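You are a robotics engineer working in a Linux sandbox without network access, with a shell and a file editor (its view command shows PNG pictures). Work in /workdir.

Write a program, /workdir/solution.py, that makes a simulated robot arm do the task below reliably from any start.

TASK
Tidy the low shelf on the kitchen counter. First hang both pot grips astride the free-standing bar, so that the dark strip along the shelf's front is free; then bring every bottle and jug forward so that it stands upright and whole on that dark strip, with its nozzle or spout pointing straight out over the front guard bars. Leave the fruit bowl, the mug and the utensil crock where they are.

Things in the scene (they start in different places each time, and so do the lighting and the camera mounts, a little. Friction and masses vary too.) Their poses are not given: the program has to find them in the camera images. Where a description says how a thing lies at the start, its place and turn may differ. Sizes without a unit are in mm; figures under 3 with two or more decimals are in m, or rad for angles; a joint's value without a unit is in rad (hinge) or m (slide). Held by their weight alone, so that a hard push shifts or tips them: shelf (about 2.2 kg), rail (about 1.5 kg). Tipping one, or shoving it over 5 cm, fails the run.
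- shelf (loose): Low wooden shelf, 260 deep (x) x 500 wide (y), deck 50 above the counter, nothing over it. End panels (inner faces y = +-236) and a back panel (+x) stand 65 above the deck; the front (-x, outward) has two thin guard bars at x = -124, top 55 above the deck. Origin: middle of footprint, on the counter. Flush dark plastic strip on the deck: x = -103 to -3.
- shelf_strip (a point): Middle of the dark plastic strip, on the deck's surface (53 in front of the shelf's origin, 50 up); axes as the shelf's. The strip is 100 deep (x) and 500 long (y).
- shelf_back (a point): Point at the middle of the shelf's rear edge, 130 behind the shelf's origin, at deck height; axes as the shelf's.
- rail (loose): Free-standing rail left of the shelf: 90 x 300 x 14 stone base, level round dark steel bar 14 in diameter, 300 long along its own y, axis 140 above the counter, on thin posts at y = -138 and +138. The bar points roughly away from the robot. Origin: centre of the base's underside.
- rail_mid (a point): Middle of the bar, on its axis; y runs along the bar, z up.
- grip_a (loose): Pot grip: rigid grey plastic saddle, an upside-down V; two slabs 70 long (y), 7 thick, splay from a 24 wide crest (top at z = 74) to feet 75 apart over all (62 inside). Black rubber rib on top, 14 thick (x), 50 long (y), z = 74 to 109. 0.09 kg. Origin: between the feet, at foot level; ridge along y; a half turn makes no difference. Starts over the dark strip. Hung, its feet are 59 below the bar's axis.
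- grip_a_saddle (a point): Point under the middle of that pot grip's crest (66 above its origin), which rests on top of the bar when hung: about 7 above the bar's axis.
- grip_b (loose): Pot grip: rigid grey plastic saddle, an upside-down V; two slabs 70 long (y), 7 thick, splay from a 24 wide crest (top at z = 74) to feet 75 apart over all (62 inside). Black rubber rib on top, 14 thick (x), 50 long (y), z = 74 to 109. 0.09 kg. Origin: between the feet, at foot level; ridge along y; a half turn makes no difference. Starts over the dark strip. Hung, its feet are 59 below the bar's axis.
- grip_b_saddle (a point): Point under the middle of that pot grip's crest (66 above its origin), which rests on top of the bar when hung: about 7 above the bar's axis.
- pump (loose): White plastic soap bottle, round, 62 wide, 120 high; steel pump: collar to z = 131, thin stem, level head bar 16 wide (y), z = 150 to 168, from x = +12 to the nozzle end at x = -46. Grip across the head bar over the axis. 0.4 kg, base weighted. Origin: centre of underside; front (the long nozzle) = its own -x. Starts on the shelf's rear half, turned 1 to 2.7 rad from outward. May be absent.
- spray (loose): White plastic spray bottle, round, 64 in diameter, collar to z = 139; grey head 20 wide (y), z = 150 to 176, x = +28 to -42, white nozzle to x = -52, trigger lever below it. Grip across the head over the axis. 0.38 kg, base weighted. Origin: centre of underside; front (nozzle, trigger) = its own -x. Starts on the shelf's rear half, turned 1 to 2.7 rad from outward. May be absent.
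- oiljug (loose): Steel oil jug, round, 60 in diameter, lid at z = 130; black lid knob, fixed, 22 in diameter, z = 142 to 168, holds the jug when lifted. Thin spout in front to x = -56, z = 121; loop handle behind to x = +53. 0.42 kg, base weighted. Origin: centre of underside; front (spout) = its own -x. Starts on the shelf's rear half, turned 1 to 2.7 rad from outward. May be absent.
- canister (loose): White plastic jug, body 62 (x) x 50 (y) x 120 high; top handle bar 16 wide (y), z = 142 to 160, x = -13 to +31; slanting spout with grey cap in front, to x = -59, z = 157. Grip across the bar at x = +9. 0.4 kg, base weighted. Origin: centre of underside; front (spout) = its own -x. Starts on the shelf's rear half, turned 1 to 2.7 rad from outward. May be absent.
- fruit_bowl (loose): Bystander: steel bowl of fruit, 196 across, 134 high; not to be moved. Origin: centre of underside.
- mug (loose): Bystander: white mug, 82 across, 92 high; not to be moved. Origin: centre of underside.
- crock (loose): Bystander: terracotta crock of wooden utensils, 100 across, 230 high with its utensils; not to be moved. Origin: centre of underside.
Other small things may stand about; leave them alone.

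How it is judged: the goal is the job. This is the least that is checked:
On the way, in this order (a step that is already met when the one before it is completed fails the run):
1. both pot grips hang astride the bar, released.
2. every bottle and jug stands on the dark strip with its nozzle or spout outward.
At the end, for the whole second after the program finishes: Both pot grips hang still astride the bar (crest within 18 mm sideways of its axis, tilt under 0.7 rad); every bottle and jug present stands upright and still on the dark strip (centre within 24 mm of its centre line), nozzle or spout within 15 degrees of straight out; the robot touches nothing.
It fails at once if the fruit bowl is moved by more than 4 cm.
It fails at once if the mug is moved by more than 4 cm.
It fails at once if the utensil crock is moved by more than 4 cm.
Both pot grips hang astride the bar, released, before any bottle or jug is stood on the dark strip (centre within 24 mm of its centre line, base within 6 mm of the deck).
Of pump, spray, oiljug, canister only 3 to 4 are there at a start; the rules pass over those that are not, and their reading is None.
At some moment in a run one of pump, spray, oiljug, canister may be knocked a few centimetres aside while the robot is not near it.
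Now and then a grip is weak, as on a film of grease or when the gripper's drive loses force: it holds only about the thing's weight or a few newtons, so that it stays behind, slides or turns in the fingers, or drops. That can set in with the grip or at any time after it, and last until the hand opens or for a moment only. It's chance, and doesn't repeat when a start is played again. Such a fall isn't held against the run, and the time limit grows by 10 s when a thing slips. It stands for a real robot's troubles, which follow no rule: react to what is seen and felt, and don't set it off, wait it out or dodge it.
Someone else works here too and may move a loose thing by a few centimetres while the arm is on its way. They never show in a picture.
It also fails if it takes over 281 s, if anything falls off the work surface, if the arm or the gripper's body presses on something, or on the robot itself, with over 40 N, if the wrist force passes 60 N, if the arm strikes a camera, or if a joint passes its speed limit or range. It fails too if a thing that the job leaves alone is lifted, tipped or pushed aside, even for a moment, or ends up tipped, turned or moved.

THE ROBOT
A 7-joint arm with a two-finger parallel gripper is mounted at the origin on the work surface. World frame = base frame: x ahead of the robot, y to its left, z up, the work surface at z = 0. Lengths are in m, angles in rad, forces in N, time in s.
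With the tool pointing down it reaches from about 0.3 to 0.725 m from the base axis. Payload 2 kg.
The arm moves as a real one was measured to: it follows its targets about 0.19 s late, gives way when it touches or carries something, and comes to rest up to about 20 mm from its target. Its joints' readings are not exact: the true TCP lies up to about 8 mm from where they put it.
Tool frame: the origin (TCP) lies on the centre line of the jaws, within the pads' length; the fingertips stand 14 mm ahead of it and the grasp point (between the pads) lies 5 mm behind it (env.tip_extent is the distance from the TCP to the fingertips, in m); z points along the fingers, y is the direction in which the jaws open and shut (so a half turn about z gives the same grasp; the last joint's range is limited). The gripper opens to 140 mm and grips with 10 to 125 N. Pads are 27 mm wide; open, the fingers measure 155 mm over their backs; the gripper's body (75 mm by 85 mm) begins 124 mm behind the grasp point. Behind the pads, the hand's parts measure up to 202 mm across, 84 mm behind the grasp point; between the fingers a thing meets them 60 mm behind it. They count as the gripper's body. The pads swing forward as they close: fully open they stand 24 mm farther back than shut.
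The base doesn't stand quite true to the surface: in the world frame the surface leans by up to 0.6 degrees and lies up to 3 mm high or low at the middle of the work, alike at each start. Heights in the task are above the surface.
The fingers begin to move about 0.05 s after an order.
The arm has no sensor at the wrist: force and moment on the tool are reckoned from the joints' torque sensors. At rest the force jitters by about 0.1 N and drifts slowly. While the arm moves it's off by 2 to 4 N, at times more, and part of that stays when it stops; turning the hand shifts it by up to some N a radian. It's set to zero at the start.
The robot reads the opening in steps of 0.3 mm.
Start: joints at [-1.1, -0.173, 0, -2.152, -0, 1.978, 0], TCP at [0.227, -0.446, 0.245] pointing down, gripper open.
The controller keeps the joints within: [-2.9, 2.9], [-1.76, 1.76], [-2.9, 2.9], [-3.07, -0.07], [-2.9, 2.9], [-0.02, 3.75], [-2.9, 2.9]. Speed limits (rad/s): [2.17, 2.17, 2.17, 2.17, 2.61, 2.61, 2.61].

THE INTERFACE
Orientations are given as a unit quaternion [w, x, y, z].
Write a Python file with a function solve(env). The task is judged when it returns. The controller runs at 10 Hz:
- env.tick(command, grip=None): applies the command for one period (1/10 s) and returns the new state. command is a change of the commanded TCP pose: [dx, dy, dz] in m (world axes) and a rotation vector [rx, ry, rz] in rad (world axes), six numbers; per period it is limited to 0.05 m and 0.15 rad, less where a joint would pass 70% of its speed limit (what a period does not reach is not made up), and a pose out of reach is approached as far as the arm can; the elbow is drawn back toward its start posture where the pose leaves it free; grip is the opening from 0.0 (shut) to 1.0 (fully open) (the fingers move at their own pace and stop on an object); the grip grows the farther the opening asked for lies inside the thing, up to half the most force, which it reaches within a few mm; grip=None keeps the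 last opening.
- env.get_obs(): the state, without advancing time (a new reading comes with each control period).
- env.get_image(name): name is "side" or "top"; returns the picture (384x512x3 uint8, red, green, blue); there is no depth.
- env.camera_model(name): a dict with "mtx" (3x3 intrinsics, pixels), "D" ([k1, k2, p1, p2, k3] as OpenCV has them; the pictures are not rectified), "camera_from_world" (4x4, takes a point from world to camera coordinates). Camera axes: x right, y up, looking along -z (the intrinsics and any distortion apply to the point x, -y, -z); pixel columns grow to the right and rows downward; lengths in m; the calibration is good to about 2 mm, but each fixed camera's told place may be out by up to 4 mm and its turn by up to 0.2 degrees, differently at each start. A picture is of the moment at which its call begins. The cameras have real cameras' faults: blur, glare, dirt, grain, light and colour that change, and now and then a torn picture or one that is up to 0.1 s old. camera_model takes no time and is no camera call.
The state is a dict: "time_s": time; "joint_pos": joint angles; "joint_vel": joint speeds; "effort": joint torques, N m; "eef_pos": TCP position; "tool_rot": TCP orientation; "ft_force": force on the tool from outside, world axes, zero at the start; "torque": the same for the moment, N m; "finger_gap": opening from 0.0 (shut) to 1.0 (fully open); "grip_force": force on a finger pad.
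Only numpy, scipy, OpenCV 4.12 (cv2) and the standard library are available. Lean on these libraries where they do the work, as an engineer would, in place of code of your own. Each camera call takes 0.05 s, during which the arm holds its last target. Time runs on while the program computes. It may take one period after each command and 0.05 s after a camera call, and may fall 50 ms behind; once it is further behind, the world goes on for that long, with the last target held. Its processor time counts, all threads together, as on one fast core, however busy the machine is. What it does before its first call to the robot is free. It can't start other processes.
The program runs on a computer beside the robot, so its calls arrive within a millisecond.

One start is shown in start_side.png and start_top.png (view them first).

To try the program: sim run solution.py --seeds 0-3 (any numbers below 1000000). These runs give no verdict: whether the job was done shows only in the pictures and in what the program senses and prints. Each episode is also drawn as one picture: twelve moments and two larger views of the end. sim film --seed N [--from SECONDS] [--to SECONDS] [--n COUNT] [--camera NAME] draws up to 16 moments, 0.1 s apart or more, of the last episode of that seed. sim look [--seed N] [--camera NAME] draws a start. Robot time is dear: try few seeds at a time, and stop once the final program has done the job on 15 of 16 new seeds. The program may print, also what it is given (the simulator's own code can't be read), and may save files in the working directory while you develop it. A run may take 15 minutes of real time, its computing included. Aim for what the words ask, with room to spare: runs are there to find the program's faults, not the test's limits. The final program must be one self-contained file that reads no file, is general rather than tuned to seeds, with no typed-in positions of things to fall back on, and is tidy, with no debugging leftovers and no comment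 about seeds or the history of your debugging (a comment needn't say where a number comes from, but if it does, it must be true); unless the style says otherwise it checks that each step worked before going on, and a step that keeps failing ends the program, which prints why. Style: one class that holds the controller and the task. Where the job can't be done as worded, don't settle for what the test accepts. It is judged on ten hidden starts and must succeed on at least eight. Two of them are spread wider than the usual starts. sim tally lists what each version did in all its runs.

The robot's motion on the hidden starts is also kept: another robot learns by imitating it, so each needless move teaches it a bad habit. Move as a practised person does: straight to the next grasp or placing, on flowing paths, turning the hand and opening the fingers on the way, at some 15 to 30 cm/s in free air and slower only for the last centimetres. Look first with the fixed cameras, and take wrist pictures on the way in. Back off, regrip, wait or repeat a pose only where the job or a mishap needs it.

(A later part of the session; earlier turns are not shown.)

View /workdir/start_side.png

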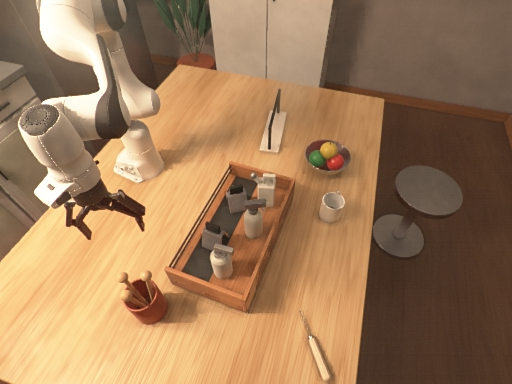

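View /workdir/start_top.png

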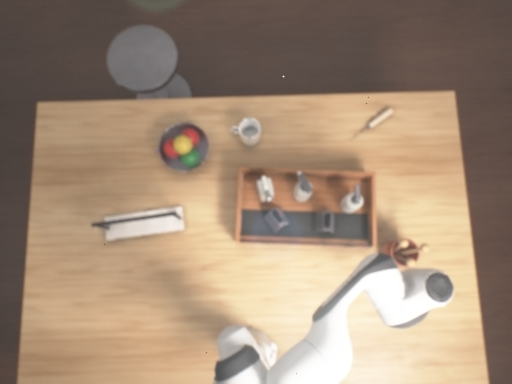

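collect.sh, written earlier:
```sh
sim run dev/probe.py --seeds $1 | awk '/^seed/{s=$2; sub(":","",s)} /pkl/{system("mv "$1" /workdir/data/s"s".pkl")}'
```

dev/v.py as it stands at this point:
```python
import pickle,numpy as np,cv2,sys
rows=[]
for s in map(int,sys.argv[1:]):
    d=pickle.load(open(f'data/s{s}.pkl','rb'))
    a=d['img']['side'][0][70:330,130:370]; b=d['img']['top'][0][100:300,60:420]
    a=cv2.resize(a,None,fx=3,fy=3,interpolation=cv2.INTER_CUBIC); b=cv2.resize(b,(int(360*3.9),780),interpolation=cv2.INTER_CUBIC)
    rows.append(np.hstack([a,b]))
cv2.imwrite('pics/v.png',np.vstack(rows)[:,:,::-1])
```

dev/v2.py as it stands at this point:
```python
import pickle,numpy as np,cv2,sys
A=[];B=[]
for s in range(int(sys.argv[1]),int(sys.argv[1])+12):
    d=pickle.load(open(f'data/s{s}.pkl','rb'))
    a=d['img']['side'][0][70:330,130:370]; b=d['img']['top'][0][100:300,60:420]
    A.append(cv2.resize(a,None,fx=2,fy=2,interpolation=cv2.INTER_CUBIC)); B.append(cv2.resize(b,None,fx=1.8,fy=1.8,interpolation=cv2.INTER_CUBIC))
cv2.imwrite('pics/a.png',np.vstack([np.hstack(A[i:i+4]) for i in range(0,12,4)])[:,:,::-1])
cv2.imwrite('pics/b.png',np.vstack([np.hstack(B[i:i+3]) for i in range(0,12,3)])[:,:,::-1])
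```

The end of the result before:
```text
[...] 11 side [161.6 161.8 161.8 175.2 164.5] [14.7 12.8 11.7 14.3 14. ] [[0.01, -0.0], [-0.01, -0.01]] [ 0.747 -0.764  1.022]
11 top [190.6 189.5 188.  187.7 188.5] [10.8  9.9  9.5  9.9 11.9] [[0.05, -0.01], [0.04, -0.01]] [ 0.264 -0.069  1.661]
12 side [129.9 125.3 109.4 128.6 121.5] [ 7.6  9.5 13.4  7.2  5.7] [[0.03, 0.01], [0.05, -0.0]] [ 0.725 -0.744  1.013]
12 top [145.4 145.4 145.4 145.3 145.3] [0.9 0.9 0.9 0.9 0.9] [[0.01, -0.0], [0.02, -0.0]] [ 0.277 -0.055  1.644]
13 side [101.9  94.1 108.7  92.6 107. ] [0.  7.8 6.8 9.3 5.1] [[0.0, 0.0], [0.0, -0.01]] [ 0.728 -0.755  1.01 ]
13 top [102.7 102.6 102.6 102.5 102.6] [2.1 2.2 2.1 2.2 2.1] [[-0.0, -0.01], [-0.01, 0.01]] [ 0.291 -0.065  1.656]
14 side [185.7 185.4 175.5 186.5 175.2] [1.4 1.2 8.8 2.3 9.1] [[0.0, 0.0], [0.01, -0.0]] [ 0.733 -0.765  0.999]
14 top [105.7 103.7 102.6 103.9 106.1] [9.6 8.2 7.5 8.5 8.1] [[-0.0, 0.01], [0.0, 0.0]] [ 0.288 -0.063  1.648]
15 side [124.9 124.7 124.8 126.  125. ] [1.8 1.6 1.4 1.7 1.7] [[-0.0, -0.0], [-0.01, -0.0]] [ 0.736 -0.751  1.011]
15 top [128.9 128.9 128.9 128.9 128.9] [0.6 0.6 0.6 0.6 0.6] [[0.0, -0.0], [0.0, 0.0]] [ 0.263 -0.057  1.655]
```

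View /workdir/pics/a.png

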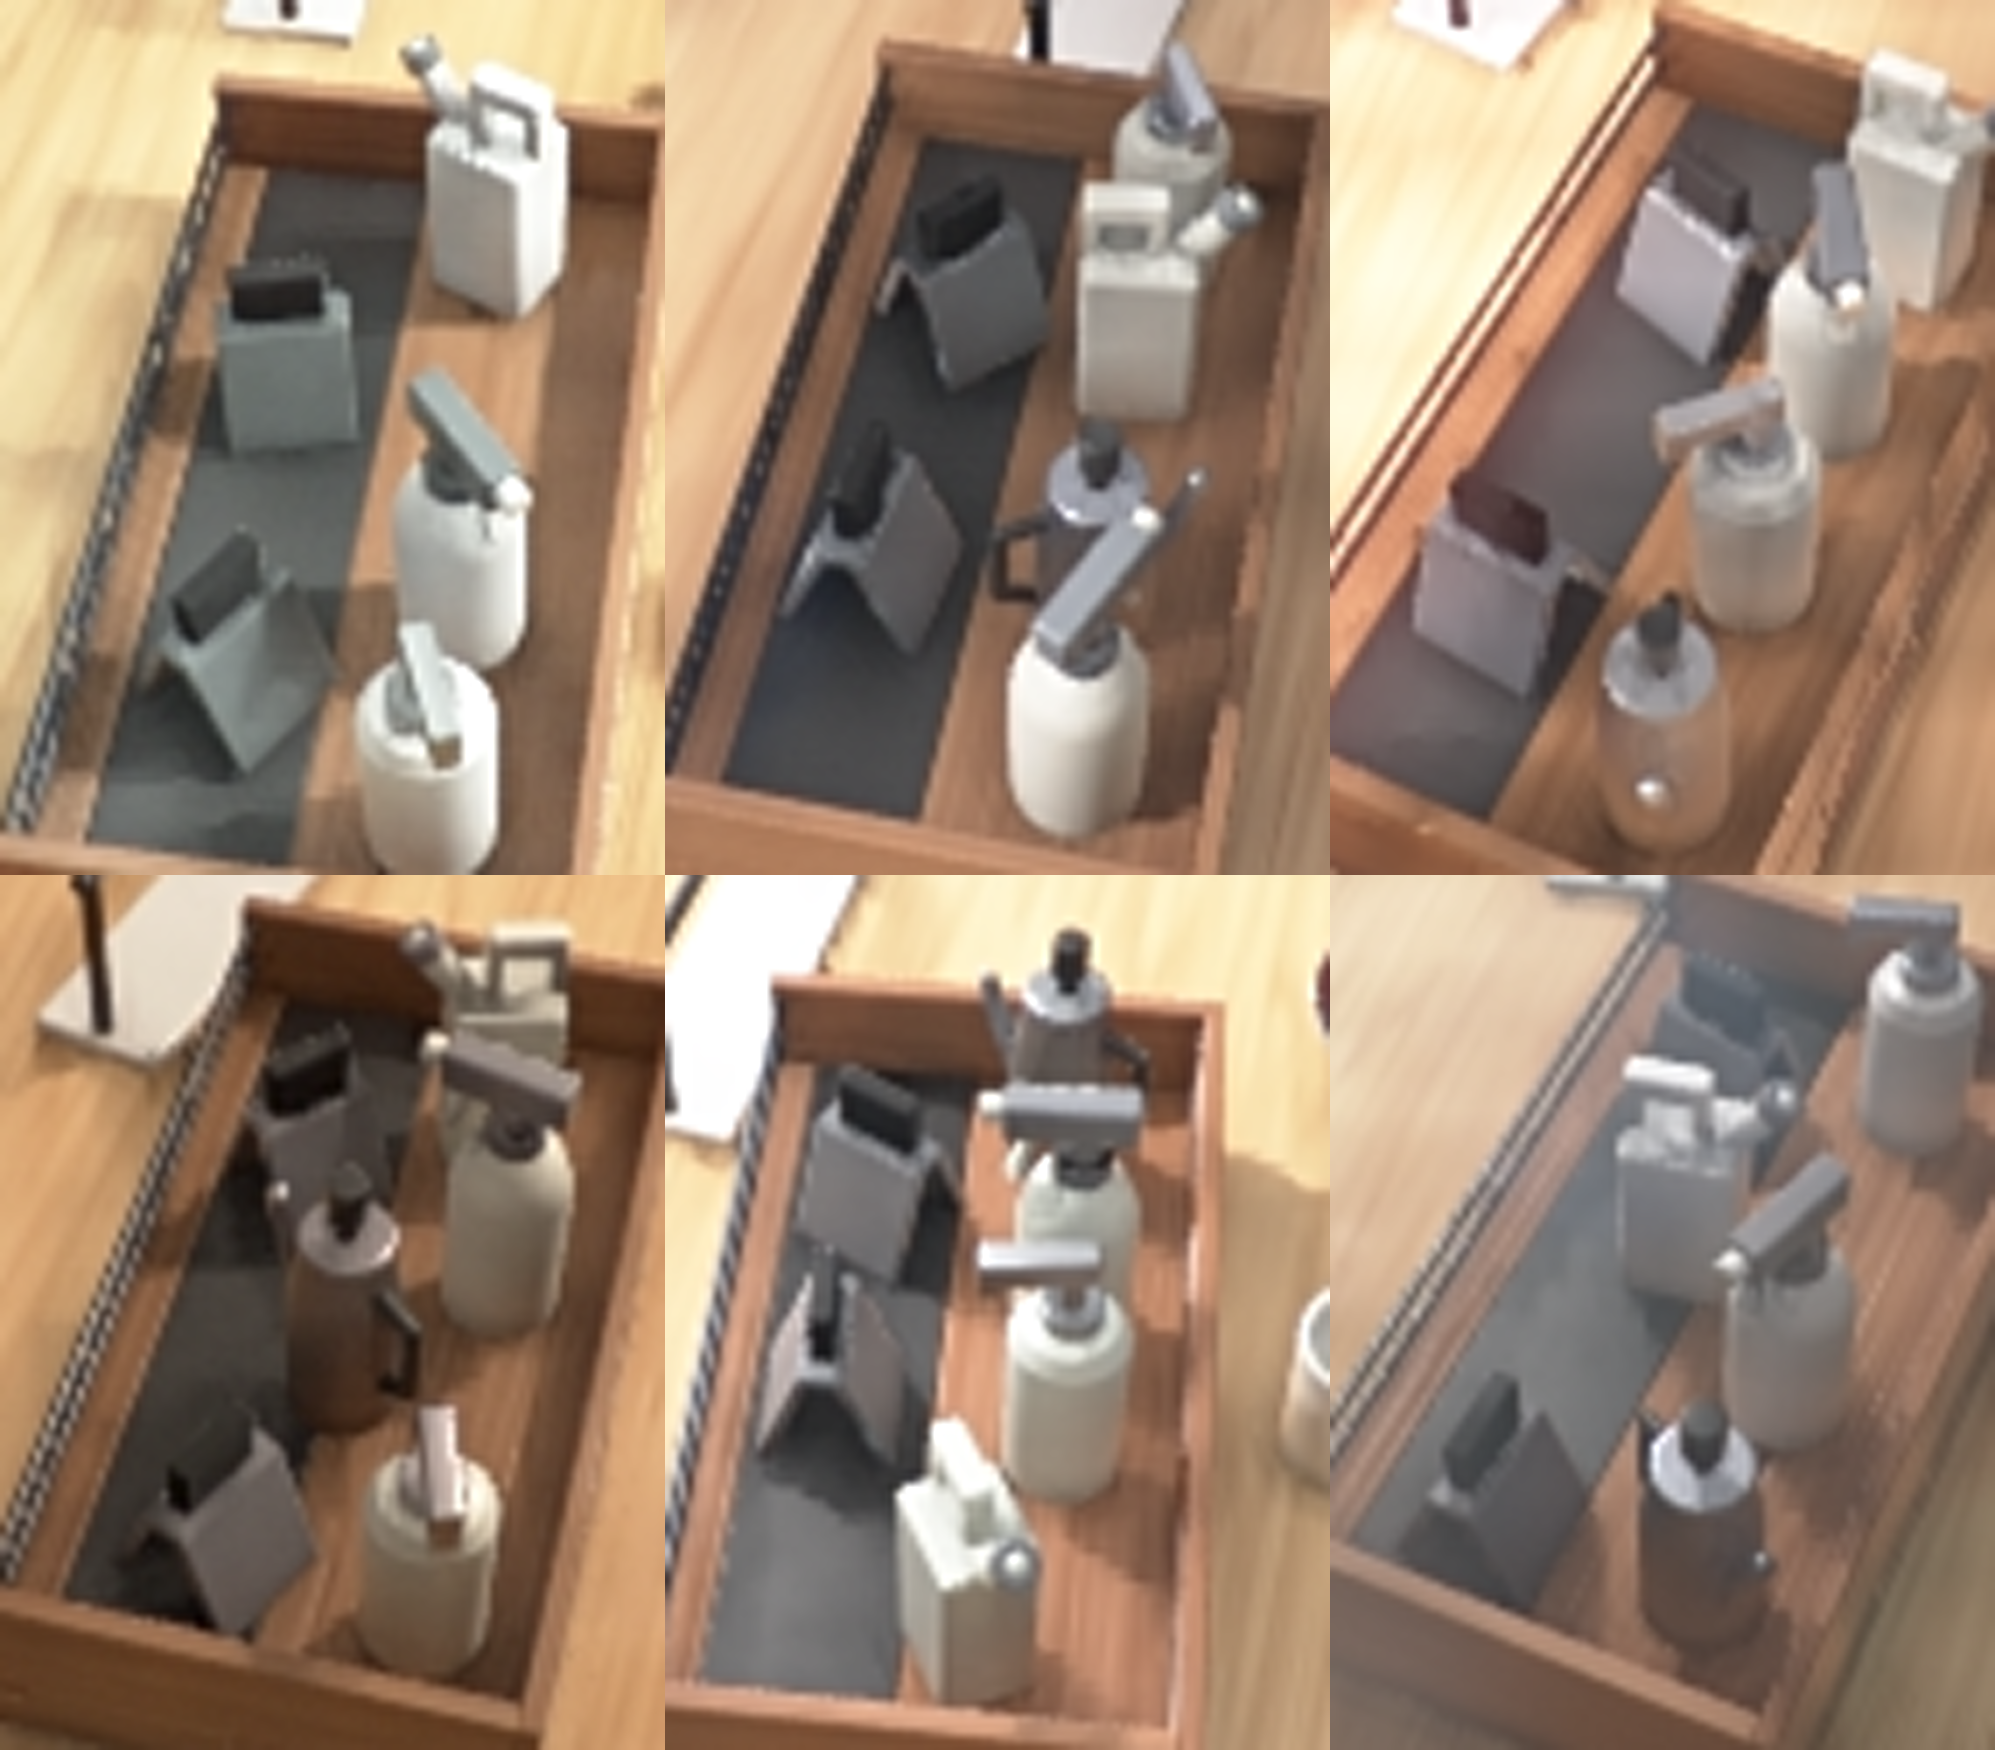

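```bash
cd /workdir; bash dev/collect.sh 16-39; cat > dev/vis.py <<'E'
import math
from types import SimpleNamespace as Record

import cv2
import numpy as np

cv2.setNumThreads(1)

MM = 1e-3
DECK = 0.050

# Usual colour (red, green, blue) of each material and how far a face may stray from it.
PAINT = {
    "counter": ((215, 170, 120), 60), "wood": ((150, 95, 62), 35), "strip": ((66, 64, 64), 50),
    "stone": ((225, 218, 210), 50), "white": ((205, 200, 192), 40), "grey": ((100, 97, 98), 30),
    "head": ((135, 132, 135), 35), "steel": ((160, 158, 162), 55), "mirror": ((95, 72, 62), 35),
    "black": ((48, 44, 44), 18),
}


def prism(paint, start, end, smooth=False, wall=None):
    """Convex solid between two matching polygons (mm), as corners and flat faces."""
    n = len(start)
    corners = np.vstack([start, end]) * MM
    faces = [np.arange(n), np.arange(n, 2 * n)]
    if not smooth:
        faces += [np.array([i, (i + 1) % n, n + (i + 1) % n, n + i]) for i in range(n)]
    return Record(paint=paint, corners=corners, faces=faces, smooth=smooth)


def extrude(paint, outline, y0, y1):
    return prism(paint, [(x, y0, z) for x, z in outline], [(x, y1, z) for x, z in outline])


def box(paint, x0, x1, y0, y1, z0, z1):
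    return extrude(paint, [(x0, z0), (x1, z0), (x1, z1), (x0, z1)], y0, y1)


def rod(paint, a, b, radius_a, radius_b=None):
    a, b = np.array(a, float), np.array(b, float)
    across = np.linalg.svd((b - a)[None])[2][1:]
    angle = np.linspace(0, 2 * np.pi, 24 if radius_a > 18 else 12, endpoint=False)
    ring = np.c_[np.cos(angle), np.sin(angle)] @ across
    return prism(paint, a + radius_a * ring, b + (radius_b or radius_a) * ring, smooth=True)


def drum(paint, z0, z1, radius0, radius1=None):
    return rod(paint, (0, 0, z0), (0, 0, z1), radius0, radius1)


def shape(parts):
    """Gathers parts for drawing; each flat face and each round side is a patch of one colour."""
    corners, normals, offsets, paints, pieces = [], [], [], [], []
    first = 0
    for part in parts:
        middle = part.corners.mean(0)
        faces = []
        for face in part.faces:
            a, b, c = part.corners[face[:3]]
            normal = np.cross(b - a, c - a)
            normal *= np.sign(normal @ (a - middle)) / np.linalg.norm(normal)
            faces.append((len(paints), first + face))
            normals.append(normal), offsets.append(normal @ a), paints.append(part.paint)
        side = None
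        if part.smooth:
            side = (len(paints), slice(first, first + len(part.corners)))
            normals.append(np.zeros(3)), offsets.append(-1.0), paints.append(part.paint)
        pieces.append((side, faces))
        corners.append(part.corners)
        first += len(part.corners)
    return Record(corners=np.vstack(corners), normals=np.array(normals), offsets=np.array(offsets),
                  pieces=pieces, middles=np.array([c.mean(0) for c in corners]),
                  colour=np.array([PAINT[p][0] for p in paints], np.float32),
                  spread=np.array([PAINT[p][1] for p in paints], np.float32))

P = dict(p_sh=110, p_r=22, p_c=14, p_st=5, s_sh=98, s_sh2=125, s_r=17, s_c=15, s_n=9, s_nz=165, s_nr=7,
         s_tx0=-30, s_tx1=-40, s_tz=122,
         o_sh=70, o_top=126, o_r=23, o_lr=24, o_sx=-26, o_sz=55, o_sr=6, o_sr2=4, o_tx=-52, o_tz=118, o_hx=49, o_h0=50, o_h1=100, o_h2=112, o_h3=45, o_hr=4.5,
         c_x0=-22, c_z0=118, c_x1=-44, c_z1=142, c_r=9, c_x2=-53, c_z2=151, c_r2=10, c_w=8, c_py=7,
         b_x=118, g1=102, g2=78, gr=3, r_p=5)

def build(P):
    p = Record(**P)
    return {
    "deck": shape([box("wood", -130, 130, -236, 236, 0, 50)]),
    "strip": shape([box("strip", -103, -3, -236, 236, 49.9, 50)]),
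    "left": shape([box("wood", -130, 130, 236, 250, 50, 115)]),
    "right": shape([box("wood", -130, 130, -250, -236, 50, 115)]),
    "base": shape([box("wood", -130, 130, -250, 250, 0, 50)]),
    "back": shape([box("wood", p.b_x, 130, -236, 236, 50, 115)]),
    "guard": shape([rod("black", (-124, -236, z), (-124, 236, z), p.gr) for z in (p.g2, p.g1)]),
    "stone": shape([box("stone", -45, 45, -150, 150, 0, 14)]),
    "posts": shape([rod("black", (0, y, 14), (0, y, 135), p.r_p) for y in (-138, 138)]),
    "bar": shape([rod("black", (0, -150, 140), (0, 150, 140), 7)]),
    "grip": shape([extrude("grey", [(s * 37.5, 0), (s * 31, 0), (s * 6, 70), (s * 12, 74)], -35, 35) for s in (-1, 1)]
                  + [box("grey", -12, 12, -35, 35, 66, 74), box("black", -7, 7, -25, 25, 74, 109)]),
    "pump": shape([drum("white", 0, p.p_sh, 31), drum("white", p.p_sh, 120, 31, p.p_r), drum("steel", 120, 131, p.p_c),
                   drum("steel", 131, 150, p.p_st), box("steel", -46, 12, -8, 8, 150, 168)]),
    "spray": shape([drum("white", 0, p.s_sh, 32), drum("white", p.s_sh, p.s_sh2, 32, p.s_r), drum("grey", p.s_sh2, 139, p.s_c),
                    drum("grey", 139, 150, p.s_n), box("head", -42, 28, -10, 10, 150, 176),
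                    rod("white", (-42, 0, p.s_nz), (-52, 0, p.s_nz), p.s_nr), rod("white", (p.s_tx0, 0, 150), (p.s_tx1, 0, p.s_tz), 4)]),
    "oiljug": shape([drum("mirror", 0, p.o_sh, 30), drum("mirror", p.o_sh, p.o_top, 30, p.o_r), drum("steel", p.o_top, 130, p.o_lr),
                     drum("black", 130, 142, 6), drum("black", 142, 168, 11),
                     rod("mirror", (p.o_sx, 0, p.o_sz), (p.o_tx, 0, p.o_tz), p.o_sr, p.o_sr2),
                     rod("steel", (p.o_tx, 0, p.o_tz-2), (p.o_tx, 0, p.o_tz+3), 4),
                     rod("black", (25, 0, p.o_h2), (p.o_hx, 0, p.o_h1), p.o_hr), rod("black", (p.o_hx, 0, p.o_h1+2), (p.o_hx, 0, p.o_h0-2), p.o_hr),
                     rod("black", (p.o_hx, 0, p.o_h0), (30, 0, p.o_h3), p.o_hr)]),
    "canister": shape([box("white", -31, 31, -25, 25, 0, 120), box("white", -13, -13+p.c_w, -p.c_py, p.c_py, 120, 142),
                       box("white", 31-p.c_w, 31, -p.c_py, p.c_py, 120, 142), box("white", -13, 31, -8, 8, 142, 160),
                       rod("white", (p.c_x0, 0, p.c_z0), (p.c_x1, 0, p.c_z1), p.c_r), rod("head", (p.c_x1, 0, p.c_z1), (p.c_x2, 0, p.c_z2), p.c_r2)]),
    }
SHAPES = build(P)
BOTTLES = ("pump", "spray", "oiljug", "canister")
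# Shelf walls: outward direction and distance from the shelf's middle.
WALLS = {"back": ((1, 0), 0.124), "guard": ((-1, 0), 0.124), "left": ((0, 1), 0.243), "right": ((0, -1), 0.243)}
FINE = 3  # models are drawn this many times finer than the pictures


def wrap(angle, period=2 * np.pi):
    return (angle + period / 2) % period - period / 2


def turn(yaw):
    c, s = math.cos(yaw), math.sin(yaw)
    return np.array([[c, -s, 0], [s, c, 0], [0, 0, 1]])


def to_world(pose, points):
    """A pose is (x, y, z, yaw)."""
    return np.asarray(points) @ turn(pose[3]).T + pose[:3]


def to_local(pose, points):
    return (np.asarray(points) - pose[:3]) @ turn(pose[3])


def make_camera(model):
    extrinsic = np.diag([1.0, -1.0, -1.0]) @ np.asarray(model["camera_from_world"])[:3]
    mtx = np.asarray(model["mtx"])
    maps = cv2.initUndistortRectifyMap(mtx, np.asarray(model["D"]), None, mtx, (512, 384), cv2.CV_16SC2)
    return Record(matrix=mtx @ extrinsic, eye=-extrinsic[:, :3].T @ extrinsic[:, 3], focal=mtx[0, 0], maps=maps,
                  shift=np.zeros(2), blur=1.0)


def project(camera, points):
    h = points @ camera.matrix[:, :3].T + camera.matrix[:, 3]
    return h[..., :2] / h[..., 2:] + camera.shift


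def layers(camera, things):
    """The (thing, shape) pairs of a scene from far to near."""
    order = []
    shelf = next((t for t in things if t.kind == "shelf"), None)
    for thing in things:
        if thing.kind == "shelf":
            eye = to_local(thing.pose, camera.eye)[:2]
            order += [(-13, thing, "base"), (-12, thing, "strip")]
            order += [(10 if eye @ out > far else -11, thing, name) for name, (out, far) in WALLS.items()]
        elif thing.kind == "rail":
            order += [(-30, thing, name) for name in ("stone", "posts", "bar")]
        else:
            order.append((-math.dist(thing.pose[:2], camera.eye[:2]), thing, thing.kind))
    return [(thing, SHAPES[name]) for _, thing, name in sorted(order, key=lambda entry: entry[0])]


def draw(canvas, corner, camera, solid, pose, inks):
    """Paints a shape, each patch with its own ink, on a fine canvas that begins at pixel `corner`."""
    pixels = (project(camera, to_world(pose, solid.corners)) - corner + 0.5) * FINE - 0.5
    pixels = np.rint(pixels * 16).astype(np.int32)
    eye = to_local(pose, camera.eye)
    facing = (solid.normals @ eye > solid.offsets).tolist()
    for index in np.argsort(solid.middles @ (eye * (1, 1, 1.0))).tolist():
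        side, faces = solid.pieces[index]
        if side:
            cv2.fillConvexPoly(canvas, cv2.convexHull(pixels[side[1]]), inks[side[0]], cv2.LINE_8, 4)
        for patch, face in faces:
            if facing[patch]:
                cv2.fillConvexPoly(canvas, pixels[face], inks[patch], cv2.LINE_8, 4)
E
echo
```

```bash
cd /workdir; cat >> dev/vis.py <<'E'


def smooth(image, sigma):
    size = 2 * int(2.2 * sigma + 0.5) + 1
    return cv2.GaussianBlur(image, (size, size), sigma)


def detail(image):
    """Takes out most of the slow changes: shading, soft shadows, glare."""
    return cv2.scaleAdd(smooth(image, 2.2), -0.85, image)


def make_view(camera, frames):
    """Merges frames into one straightened picture at the usual brightness and colour."""
    frames = [cv2.remap(f, *camera.maps, cv2.INTER_LINEAR).astype(np.float32) for f in frames]
    frames = [f * (np.float32(PAINT["counter"][0]) / np.median(f[100:300:4, 120:380:4], (0, 1)).clip(3)) for f in frames]
    image = frames[0]
    if len(frames) > 2:
        image = (sum(frames) - np.maximum.reduce(frames) - np.minimum.reduce(frames)) / (len(frames) - 2)
    return Record(camera=camera, image=smooth(image, 0.5), clear=np.ones(image.shape[:2], np.float32))


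def frame_of(camera, thing, margin):
    pixels = np.vstack([project(camera, to_world(thing.pose, s.corners)) for _, s in layers(camera, [thing])])
    low = np.clip(np.floor(pixels.min(0) - margin), 0, (496, 368)).astype(int)
    high = np.clip(np.ceil(pixels.max(0) + margin), low + 16, (512, 384)).astype(int)
    return low, high


def make_window(view, thing, others, margin=7):
    """The part of a view around a thing, with the rest of the scene drawn behind and before it."""
    camera = view.camera
    low, high = frame_of(camera, thing, margin)
    width, height = high - low
    canvases = np.zeros((2, height * FINE, width * FINE), np.uint8)
    colour, spread = [np.float32([PAINT["counter"][0]])], [np.float32([PAINT["counter"][1]])]
    scene = layers(camera, [thing, *others])
    own = [i for i, (owner, _) in enumerate(scene) if owner is thing]
    live, count = [], 1
    for i, (owner, solid) in enumerate(scene):
        pixels = project(camera, to_world(owner.pose, solid.corners))
        if owner is not thing and ((pixels.max(0) < low).any() or (pixels.min(0) > high).any()):
            continue
        inks = list(range(count, count + len(solid.colour)))
        count += len(inks)
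        colour.append(solid.colour), spread.append(solid.spread)
        if own[0] <= i <= own[-1]:
            live.append((solid, None if owner is thing else owner.pose, inks))
        else:
            draw(canvases[int(i > own[0])], low, camera, solid, owner.pose, inks)
    cut = np.s_[low[1]:high[1], low[0]:high[0]]
    return Record(camera=camera, corner=low, size=(width, height), behind=canvases[0], before=canvases[1], live=live,
                  colour=np.vstack(colour), spread=np.hstack(spread), seen=detail(view.image[cut]).reshape(-1, 3),
                  clear=view.clear[cut].ravel(), noise=view.noise, worth=1 / (1 + camera.blur ** 2),
                  pixel=np.arange(height * width).reshape(height, width).repeat(FINE, 0).repeat(FINE, 1).ravel())


def sketch(window, pose):
    canvas = window.behind.copy()
    for solid, fixed, inks in window.live:
        if fixed is not None or pose is not None:
            draw(canvas, window.corner, window.camera, solid, pose if fixed is None else fixed, inks)
    return cv2.copyTo(window.before, window.before, canvas)


def compare(window, pose):
    """Cost of explaining a window with the thing at `pose` (None: absent), every patch at its best colour."""
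    canvas = sketch(window, pose)
    used = np.flatnonzero(cv2.calcHist([canvas], [0], None, [256], [0, 256]))
    column = np.zeros(256, np.uint8)
    column[used] = np.arange(len(used))
    cover = np.bincount(window.pixel * len(used) + cv2.LUT(canvas, column).ravel(), minlength=len(window.seen) * len(used))
    cover = cover.astype(np.float32).reshape(*window.size[::-1], -1)
    basis = detail(smooth(cover, window.camera.blur)).reshape(len(window.seen), -1)
    basis *= np.float32(FINE ** -2)
    miss = window.seen - basis @ window.colour[used]
    pull = PULL * (window.noise / window.spread[used]) ** 2
    weight = window.clear
    for _ in range(2):
        weighted = basis.T * weight
        tint = np.linalg.solve(weighted @ basis + np.diag(pull), weighted @ miss).astype(np.float32)
        rest = miss - basis @ tint
        excess = np.einsum("ij,ij->i", rest, rest) / window.noise ** 2
        weight = window.clear / (1 + excess)
    palette = np.zeros((256, 3), np.float32)
    palette[:len(window.colour)] = window.colour
    palette[used] += tint
    cost = window.clear @ np.log1p(excess) + pull @ (tint ** 2).sum(1) / window.noise ** 2
    return Record(cost=float(cost) * window.worth, rest=rest, weight=weight * (window.worth / window.noise ** 2),
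                  palette=palette, canvas=canvas)
PULL=1.0

def painted(window, canvas, palette):
    image = cv2.resize(np.take(palette, canvas, 0), window.size, interpolation=cv2.INTER_AREA)
    return detail(smooth(image, window.camera.blur)).reshape(-1, 3)


def refine(windows, pose, rounds, yaw_step=0.06):
    """Gauss-Newton fit of x, y and yaw; returns the pose and its cost."""
    steps = np.diag([1.5 * MM, 1.5 * MM, 0, yaw_step])[[0, 1, 3]]
    fits = [compare(w, pose) for w in windows]
    cost = sum(f.cost for f in fits)
    for _ in range(rounds):
        normal, slope = 0.05 * np.eye(3), np.zeros(3)
        for window, fit in zip(windows, fits):
            here = painted(window, fit.canvas, fit.palette)
            change = np.array([(painted(window, sketch(window, pose + s), fit.palette) - here).ravel() for s in steps])
            weighted = change * fit.weight.repeat(3)
            normal += weighted @ change.T
            slope += weighted @ fit.rest.ravel()
        move = np.linalg.solve(normal, slope)
        for stretch in (2.2, 1.0):
            trial = pose + np.clip(stretch * move, -4, 4) @ steps
            trial_fits = [compare(w, trial) for w in windows]
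            trial_cost = sum(f.cost for f in trial_fits)
            if trial_cost < cost:
                pose, fits, cost = trial, trial_fits, trial_cost
                break
        else:
            break
        if np.abs(move).max() < 0.1:
            break
        steps = -steps
    return pose, cost


def features(image):
    """Edge directions, local brightness and local warmth of colour, all free of the lighting."""
    log = cv2.log(image + np.float32(25))
    bright = cv2.transform(log, np.float32([[1, 1, 1]]) / 3)
    warm = cv2.transform(log, np.float32([[1, 0, -1]]))
    gx, gy = ([cv2.Sobel(c, -1, 1 - axis, axis, scale=0.125) for c in (bright, warm)] for axis in (0, 1))
    xx, yy, xy = gx[0] ** 2 + gx[1] ** 2, gy[0] ** 2 + gy[1] ** 2, gx[0] * gy[0] + gx[1] * gy[1]
    strength = xx + yy + 0.5 * smooth(xx + yy, 2.0) + 0.02 ** 2
    return cv2.merge([(xx - yy) / strength, 2 * xy / strength]
                     + [0.7 * np.tanh(4 * (c - smooth(c, 3.0))) for c in (bright, warm)])


def match(view, thing, ground, offsets):
    """How well the thing's picture matches the view when the thing is shifted by each of `offsets`."""
    camera = view.camera
    low, high = frame_of(camera, thing, 4)
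    size = high - low
    canvas = np.empty((size[1] * FINE, size[0] * FINE, 3), np.uint8)
    canvas[:] = PAINT[ground][0]
    for _, solid in layers(camera, [thing]):
        inks = solid.colour * (0.85 + 0.25 * solid.normals[:, 2:])
        draw(canvas, low, camera, solid, thing.pose, inks.tolist())
    template = features(smooth(cv2.resize(canvas, size, interpolation=cv2.INTER_AREA).astype(np.float32), camera.blur))
    middle = thing.pose[:3] + (0, 0, 0.06 if thing.kind in ("shelf", "rail", "grip") else 0.11)
    at = (project(camera, middle + offsets) - project(camera, middle) + low + BORDER).astype(np.float32)
    limit = np.array(view.features.shape[1::-1]) - size
    first = np.clip(np.floor(at.min((0, 1))), 0, limit).astype(int)
    last = np.clip(np.ceil(at.max((0, 1))), first, limit).astype(int) + size
    score = cv2.matchTemplate(view.features[first[1]:last[1], first[0]:last[0]], template, cv2.TM_CCORR)
    return cv2.remap(score, at - first.astype(np.float32), None, cv2.INTER_LINEAR) / (np.linalg.norm(template) + 1e-3)
BORDER = 40

def search(views, kind, ground, frame, xs, ys, yaws, count, tile=0.17):
    """The best-matching poses of a thing within the ranges xs, ys and at the yaws given in `frame`."""
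    for view in views:
        if not hasattr(view, "features"):
            view.features = cv2.copyMakeBorder(features(view.image) * view.clear[..., None], *[BORDER] * 4, cv2.BORDER_CONSTANT)
    x, y = np.meshgrid(np.arange(*xs, 0.003), np.arange(*ys, 0.003), indexing="ij")
    grid = to_world(frame, np.dstack([x, y, 0 * x]))
    scores = np.zeros((len(views), len(yaws), *x.shape), np.float32)
    for rows in np.array_split(np.arange(x.shape[0]), math.ceil(np.ptp(xs) / tile)):
        for cols in np.array_split(np.arange(x.shape[1]), math.ceil(np.ptp(ys) / tile)):
            cut = np.s_[rows[0]:rows[-1] + 1, cols[0]:cols[-1] + 1]
            middle = grid[cut].mean((0, 1))
            for k, yaw in enumerate(yaws):
                thing = Record(kind=kind, pose=np.r_[middle, frame[3] + yaw])
                for v, view in enumerate(views):
                    scores[v, k][cut] = match(view, thing, ground, grid[cut] - middle)
    slack = np.ones((3, 3) if ground == "counter" else (1, 1), np.uint8)
    total = np.array([sum(cv2.dilate(s, slack) for s in scores[:, k]) for k in range(len(yaws))])
    found = []
    for _ in range(count):
        k, i, j = np.unravel_index(total.argmax(), total.shape)
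        found.append((float(total[k, i, j]), np.r_[grid[i, j], frame[3] + yaws[k]]))
        total[np.abs(wrap(yaws - yaws[k])) < 0.6, max(i - 7, 0):i + 8, max(j - 7, 0):j + 8] = -np.inf
    return found


def fit(views, kind, pose, others, rounds):
    """Refines a guess; the result's `gain` says how much better the views are explained with it than without."""
    thing = Record(kind=kind, pose=pose)
    windows = [make_window(view, thing, others) for view in views]
    thing.pose, cost = refine(windows, pose, rounds, 0.01 if kind in ("shelf", "rail") else 0.06)
    thing.gain = sum(compare(w, None).cost for w in windows) - cost
    return thing
E
cat > dev/util.py <<'E'
import pickle,numpy as np,cv2
def overlay(V,view,things,box,k):
    x0,y0,x1,y1=box
    im=np.clip(view.image[y0:y1,x0:x1],0,255)
    im=(255*(im/255)**0.75).astype(np.uint8)
    im=cv2.resize(im,None,fx=k,fy=k,interpolation=cv2.INTER_CUBIC)
    old=V.FINE; V.FINE=k
    c=np.zeros(im.shape[:2],np.uint16); n=1
    for t,s in V.layers(view.camera,things):
        V.draw(c,np.array([x0,y0]),view.camera,s,t.pose,list(range(n,n+len(s.colour)))); n+=len(s.colour)
    V.FINE=old
    e=(c!=np.roll(c,1,0))|(c!=np.roll(c,1,1))
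    im[e]=(im[e]*0.4+np.array([0,255,0])*0.6).astype(np.uint8)
    return im
def sheet(ims,n,fn):
    while len(ims)%n: ims.append(ims[0]*0)
    cv2.imwrite(fn,np.vstack([np.hstack(ims[i:i+n]) for i in range(0,len(ims),n)])[:,:,::-1])
E
cat > dev/t1.py <<'E'
import os; os.environ['OPENBLAS_NUM_THREADS']='1'
import sys,time,pickle,numpy as np,cv2
import vis as V, util as U
from multiprocessing import Pool
np.set_printoptions(precision=3,suppress=True,linewidth=200)
def run(s):
    d=pickle.load(open(f'data/s{s}.pkl','rb'))
    views=[V.make_view(V.make_camera(d['cam'][n]),d['img'][n]) for n in('side','top')]
    views[0].camera.blur=0.7; views[1].camera.blur=1.3
    for v in views: v.noise=15
    t=time.process_time()
    c=V.search(views,'shelf','counter',np.zeros(4),(0.35,0.8),(-0.5,0.2),np.arange(-.6,.61,.06),2,0.36)
    r=V.search(views,'rail','counter',np.zeros(4),(0.05,0.75),(0.0,0.7),np.arange(-1.2,.81,.08),2,0.24)
    t1=time.process_time()
    sh=V.fit(views,'shelf',c[0][1],[],8); ra=V.fit(views,'rail',r[0][1],[sh],8)
    t2=time.process_time()
    a=[V.fit([v],'shelf',sh.pose,[],8).pose-sh.pose for v in views]
    b=[V.fit([v],'rail',ra.pose,[sh],8).pose-ra.pose for v in views]
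    print(s,np.array([c[0][0],c[1][0],r[0][0],r[1][0]]).round(),sh.pose,round(sh.gain),ra.pose,round(ra.gain),((a[0]-a[1])*1e3).round(1),((b[0]-b[1])*1e3).round(1),round(t1-t,2),round(t2-t1,2),flush=True)
    return U.overlay(V,views[0],[sh,ra],(140,80,340,330),3),U.overlay(V,views[1],[sh,ra],(60,120,400,290),3)
R=Pool(4).map(run,range(40))
U.sheet([r[0] for r in R[:6]],3,'pics/a.png');U.sheet([r[1] for r in R[:6]],2,'pics/b.png')
E
python3 dev/t1.py | sort -n
```

View /workdir/pics/a.png

```text
0 [45. 39. 36. 31.] [ 0.472 -0.159  0.    -0.137] 4950 [0.437 0.377 0.    0.149] 921 [-5.7 -0.4  0.   2.7] [-7.4  1.3  0.   1.4] 3.05 0.15
1 [51. 42. 44. 35.] [ 0.582 -0.032  0.     0.121] 5072 [ 0.366  0.312  0.    -0.059] 1785 [ 0.5 -4.6  0.  -0.7] [  4.  -10.    0.   -1.2] 2.97 0.07
2 [51. 47. 43. 33.] [ 0.564 -0.098  0.    -0.112] 5244 [ 0.404  0.245  0.    -0.283] 1779 [ 0.2 -2.1  0.   5. ] [-2.8  0.5  0.   2.3] 2.95 0.08
3 [50. 48. 44. 33.] [ 0.557 -0.05   0.     0.023] 4681 [ 0.366  0.307  0.    -0.218] 2209 [-0.2 -4.7  0.  -0.1] [ 0.8  0.9  0.  -4.7] 3.0 0.11
4 [43. 40. 41. 32.] [ 0.517 -0.163  0.    -0.113] 4407 [ 0.582  0.289  0.    -0.207] 2008 [ 1.  -0.9  0.   8.5] [-2.1  3.2  0.   4. ] 2.95 0.14
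5 [51. 49. 31. 26.] [ 0.467 -0.259  0.     0.014] 4764 [0.409 0.428 0.    0.124] 833 [0.1 1.4 0.  6.4] [-3.5  3.   0.   4.2] 3.0 0.12
6 [46. 42. 36. 31.] [ 0.494 -0.075  0.    -0.033] 4976 [ 0.51   0.41   0.    -0.107] 2014 [ 2.  -8.7  0.  -1.1] [ 3.7  4.3  0.  -8.2] 3.04 0.1
7 [45. 41. 42. 34.] [ 0.509 -0.152  0.     0.092] 4869 [0.334 0.397 0.    0.073] 1698 [-1.8  1.7  0.   2.7] [-4.2  5.4  0.   2.2] 2.93 0.11
8 [44. 42. 35. 29.] [ 0.567 -0.102  0.     0.08 ] 5772 [ 0.517  0.294  0.    -0.083] 1539 [-2.4  8.1  0.   4.7] [-3.4 -0.6  0.  -3.2] 2.95 0.08
9 [42. 40. 28. 24.] [ 0.503 -0.105  0.     0.072] 3558 [0.485 0.363 0.    0.283] 582 [-7.1 -2.7  0.   9.7] [-12.    1.1   0.   12.4] 3.05 0.11
10 [38. 35. 37. 30.] [ 0.558 -0.115  0.    -0.095] 2767 [0.36  0.378 0.    0.223] 1290 [-3.6 -7.7  0.  11.9] [-5.5  7.3  0.   4.3] 2.96 0.09
11 [42. 40. 39. 35.] [ 0.553 -0.18   0.    -0.128] 4445 [ 0.339  0.258  0.    -0.236] 1225 [ 2.2 -2.4  0.   2.6] [2.2 4.1 0.  1.5] 2.96 0.09
12 [48. 45. 36. 30.] [ 0.507 -0.176  0.    -0.099] 6244 [0.522 0.303 0.    0.043] 1564 [-2.3 -4.2  0.   6.2] [-9.1  0.4  0.   8. ] 3.0 0.14
13 [49. 46. 40. 33.] [ 0.548 -0.183  0.    -0.09 ] 4293 [ 0.576  0.362  0.    -0.048] 1223 [0.8 2.2 0.  8.9] [-8.   3.6  0.   0.4] 3.09 0.13
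14 [44. 41. 39. 31.] [ 0.522 -0.139  0.     0.102] 3842 [0.586 0.365 0.    0.144] 1725 [-0.2 -5.6  0.  11.4] [-0.5 -4.5  0.  -0.5] 3.18 0.11
15 [47. 45. 35. 29.] [ 0.572 -0.089  0.     0.105] 4324 [0.491 0.327 0.    0.207] 1749 [-0.7 -3.8  0.  -0.1] [-0.2  0.2  0.   1.3] 2.95 0.09
16 [45. 43. 45. 36.] [ 0.519 -0.173  0.    -0.041] 3436 [0.463 0.316 0.    0.233] 2323 [ 2.7 -3.4  0.   7.9] [-1.7  3.5  0.   6.7] 3.1 0.15
17 [40. 39. 42. 36.] [ 0.467 -0.203  0.    -0.036] 4035 [0.392 0.282 0.    0.075] 1569 [1.9 6.8 0.  7.5] [ 1.4 -4.   0.  -2.7] 3.19 0.08
18 [43. 42. 31. 28.] [ 0.509 -0.164  0.    -0.113] 3120 [0.534 0.339 0.    0.052] 946 [-0.8 -0.3  0.   7.4] [-2.2  6.7  0.   1.1] 3.0 0.12
19 [53. 47. 45. 37.] [ 0.572  0.     0.    -0.121] 5090 [0.335 0.342 0.    0.031] 2421 [ 0.5 -4.1  0.   1.6] [-2.  -1.2  0.  -2.4] 3.06 0.12
20 [48. 45. 40. 33.] [ 0.507 -0.053  0.     0.009] 3828 [0.432 0.409 0.    0.321] 1723 [ 0.6 -8.9  0.   7.7] [ 0.7 -0.9  0.   6. ] 3.26 0.09
21 [44. 39. 46. 38.] [ 0.578 -0.089  0.    -0.115] 4940 [ 0.396  0.304  0.    -0.248] 1904 [-4.2  6.6  0.   4.4] [-7.7 -7.1  0.   0.6] 3.0 0.15
22 [42. 40. 41. 35.] [ 0.521 -0.114  0.     0.045] 5427 [0.455 0.328 0.    0.217] 1448 [-3.9  6.5  0.  15.4] [-4.3  5.4  0.   4.7] 3.18 0.14
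23 [42. 40. 38. 31.] [ 0.476 -0.095  0.    -0.105] 4354 [ 0.495  0.328  0.    -0.182] 1398 [-5.9 -2.3  0.   9.8] [-8.5  1.8  0.  10.6] 3.25 0.12
24 [51. 49. 41. 34.] [ 0.497 -0.055  0.     0.005] 5299 [ 0.487  0.413  0.    -0.266] 1813 [  6.6 -11.3   0.    2.9] [  3.4 -13.7   0.    0.6] 3.18 0.13
25 [50. 46. 42. 35.] [ 0.58  -0.087  0.    -0.035] 4939 [0.351 0.25  0.    0.198] 1498 [ 4.1 -6.2  0.   0.7] [ 4.6  5.7  0.  -9.1] 3.03 0.13
26 [45. 43. 39. 34.] [ 0.553 -0.071  0.     0.063] 4478 [ 0.417  0.428  0.    -0.212] 1720 [ 5.  -3.4  0.   7.8] [0.8 1.3 0.  3. ] 3.07 0.09
27 [47. 45. 43. 34.] [ 0.569 -0.028  0.    -0.047] 5965 [ 0.388  0.351  0.    -0.172] 1535 [-4.7  3.1  0.   0.8] [-6.2  6.4  0.  -0.1] 3.18 0.11
28 [43. 38. 40. 35.] [ 0.551 -0.138  0.    -0.126] 4841 [0.412 0.263 0.    0.3  ] 1560 [ 1.2 -4.6  0.   1.8] [ 1.3  1.4  0.  -1.2] 3.19 0.08
29 [45. 43. 42. 34.] [ 0.516 -0.18   0.    -0.065] 5270 [ 0.342  0.309  0.    -0.075] 2092 [ 0.1  0.2  0.  -2.1] [-0.8  3.8  0.  -5.4] 3.19 0.15
30 [54. 53. 51. 40.] [ 0.522 -0.231  0.     0.028] 6341 [ 0.42   0.32   0.    -0.248] 2626 [ 5.6 -3.   0.   4.3] [ 1.4  0.1  0.  -0.2] 3.3 0.15
31 [45. 41. 34. 28.] [ 0.512 -0.183  0.    -0.003] 2873 [ 0.524  0.331  0.    -0.206] 827 [-1.4 -7.2  0.  -1.4] [ 3.5  0.   0.  -7. ] 3.13 0.12
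32 [50. 48. 34. 28.] [ 0.505 -0.062  0.    -0.047] 5035 [0.561 0.419 0.    0.116] 1542 [ 1.7 -3.1  0.   0.4] [1.  4.5 0.  0.1] 3.2 0.1
33 [49. 47. 36. 30.] [ 0.523 -0.046  0.    -0.067] 4841 [0.443 0.411 0.    0.032] 2069 [ 0.8 -1.   0.   0.9] [-2.2 -0.   0.   2.8] 3.26 0.08
34 [41. 40. 38. 34.] [ 0.568 -0.154  0.     0.043] 5311 [0.47  0.433 0.    0.264] 1777 [ 0.3  3.   0.  -1.2] [2.1 3.7 0.  1.4] 3.16 0.06
35 [56. 52. 35. 29.] [ 0.501 -0.04   0.     0.124] 4309 [0.422 0.41  0.    0.266] 1615 [-3.2  4.5  0.   0.2] [-3.1 -1.8  0.   3.1] 3.07 0.05
36 [45. 44. 36. 32.] [ 0.486 -0.203  0.    -0.022] 7087 [0.527 0.418 0.    0.248] 2277 [-1.8  1.5  0.  -1.5] [-1.2  3.5  0.   2.2] 3.06 0.12
37 [47. 46. 31. 23.] [ 0.494 -0.101  0.     0.06 ] 5278 [ 0.46   0.402  0.    -0.277] 983 [-1.  -2.7  0.   3.5] [-5.4  1.6  0.  -1.4] 2.96 0.05
38 [51. 50. 49. 39.] [ 0.497 -0.25   0.     0.037] 5981 [ 0.384  0.372  0.    -0.   ] 2163 [-1.4  1.4  0.   2.7] [-2.7  1.6  0.  -0.9] 2.92 0.08
39 [51. 50. 39. 32.] [ 0.483 -0.232  0.    -0.052] 4460 [ 0.585  0.228  0.    -0.173] 2173 [2.9 3.1 0.  8.1] [0. 0. 0. 0.] 3.16 0.07
```

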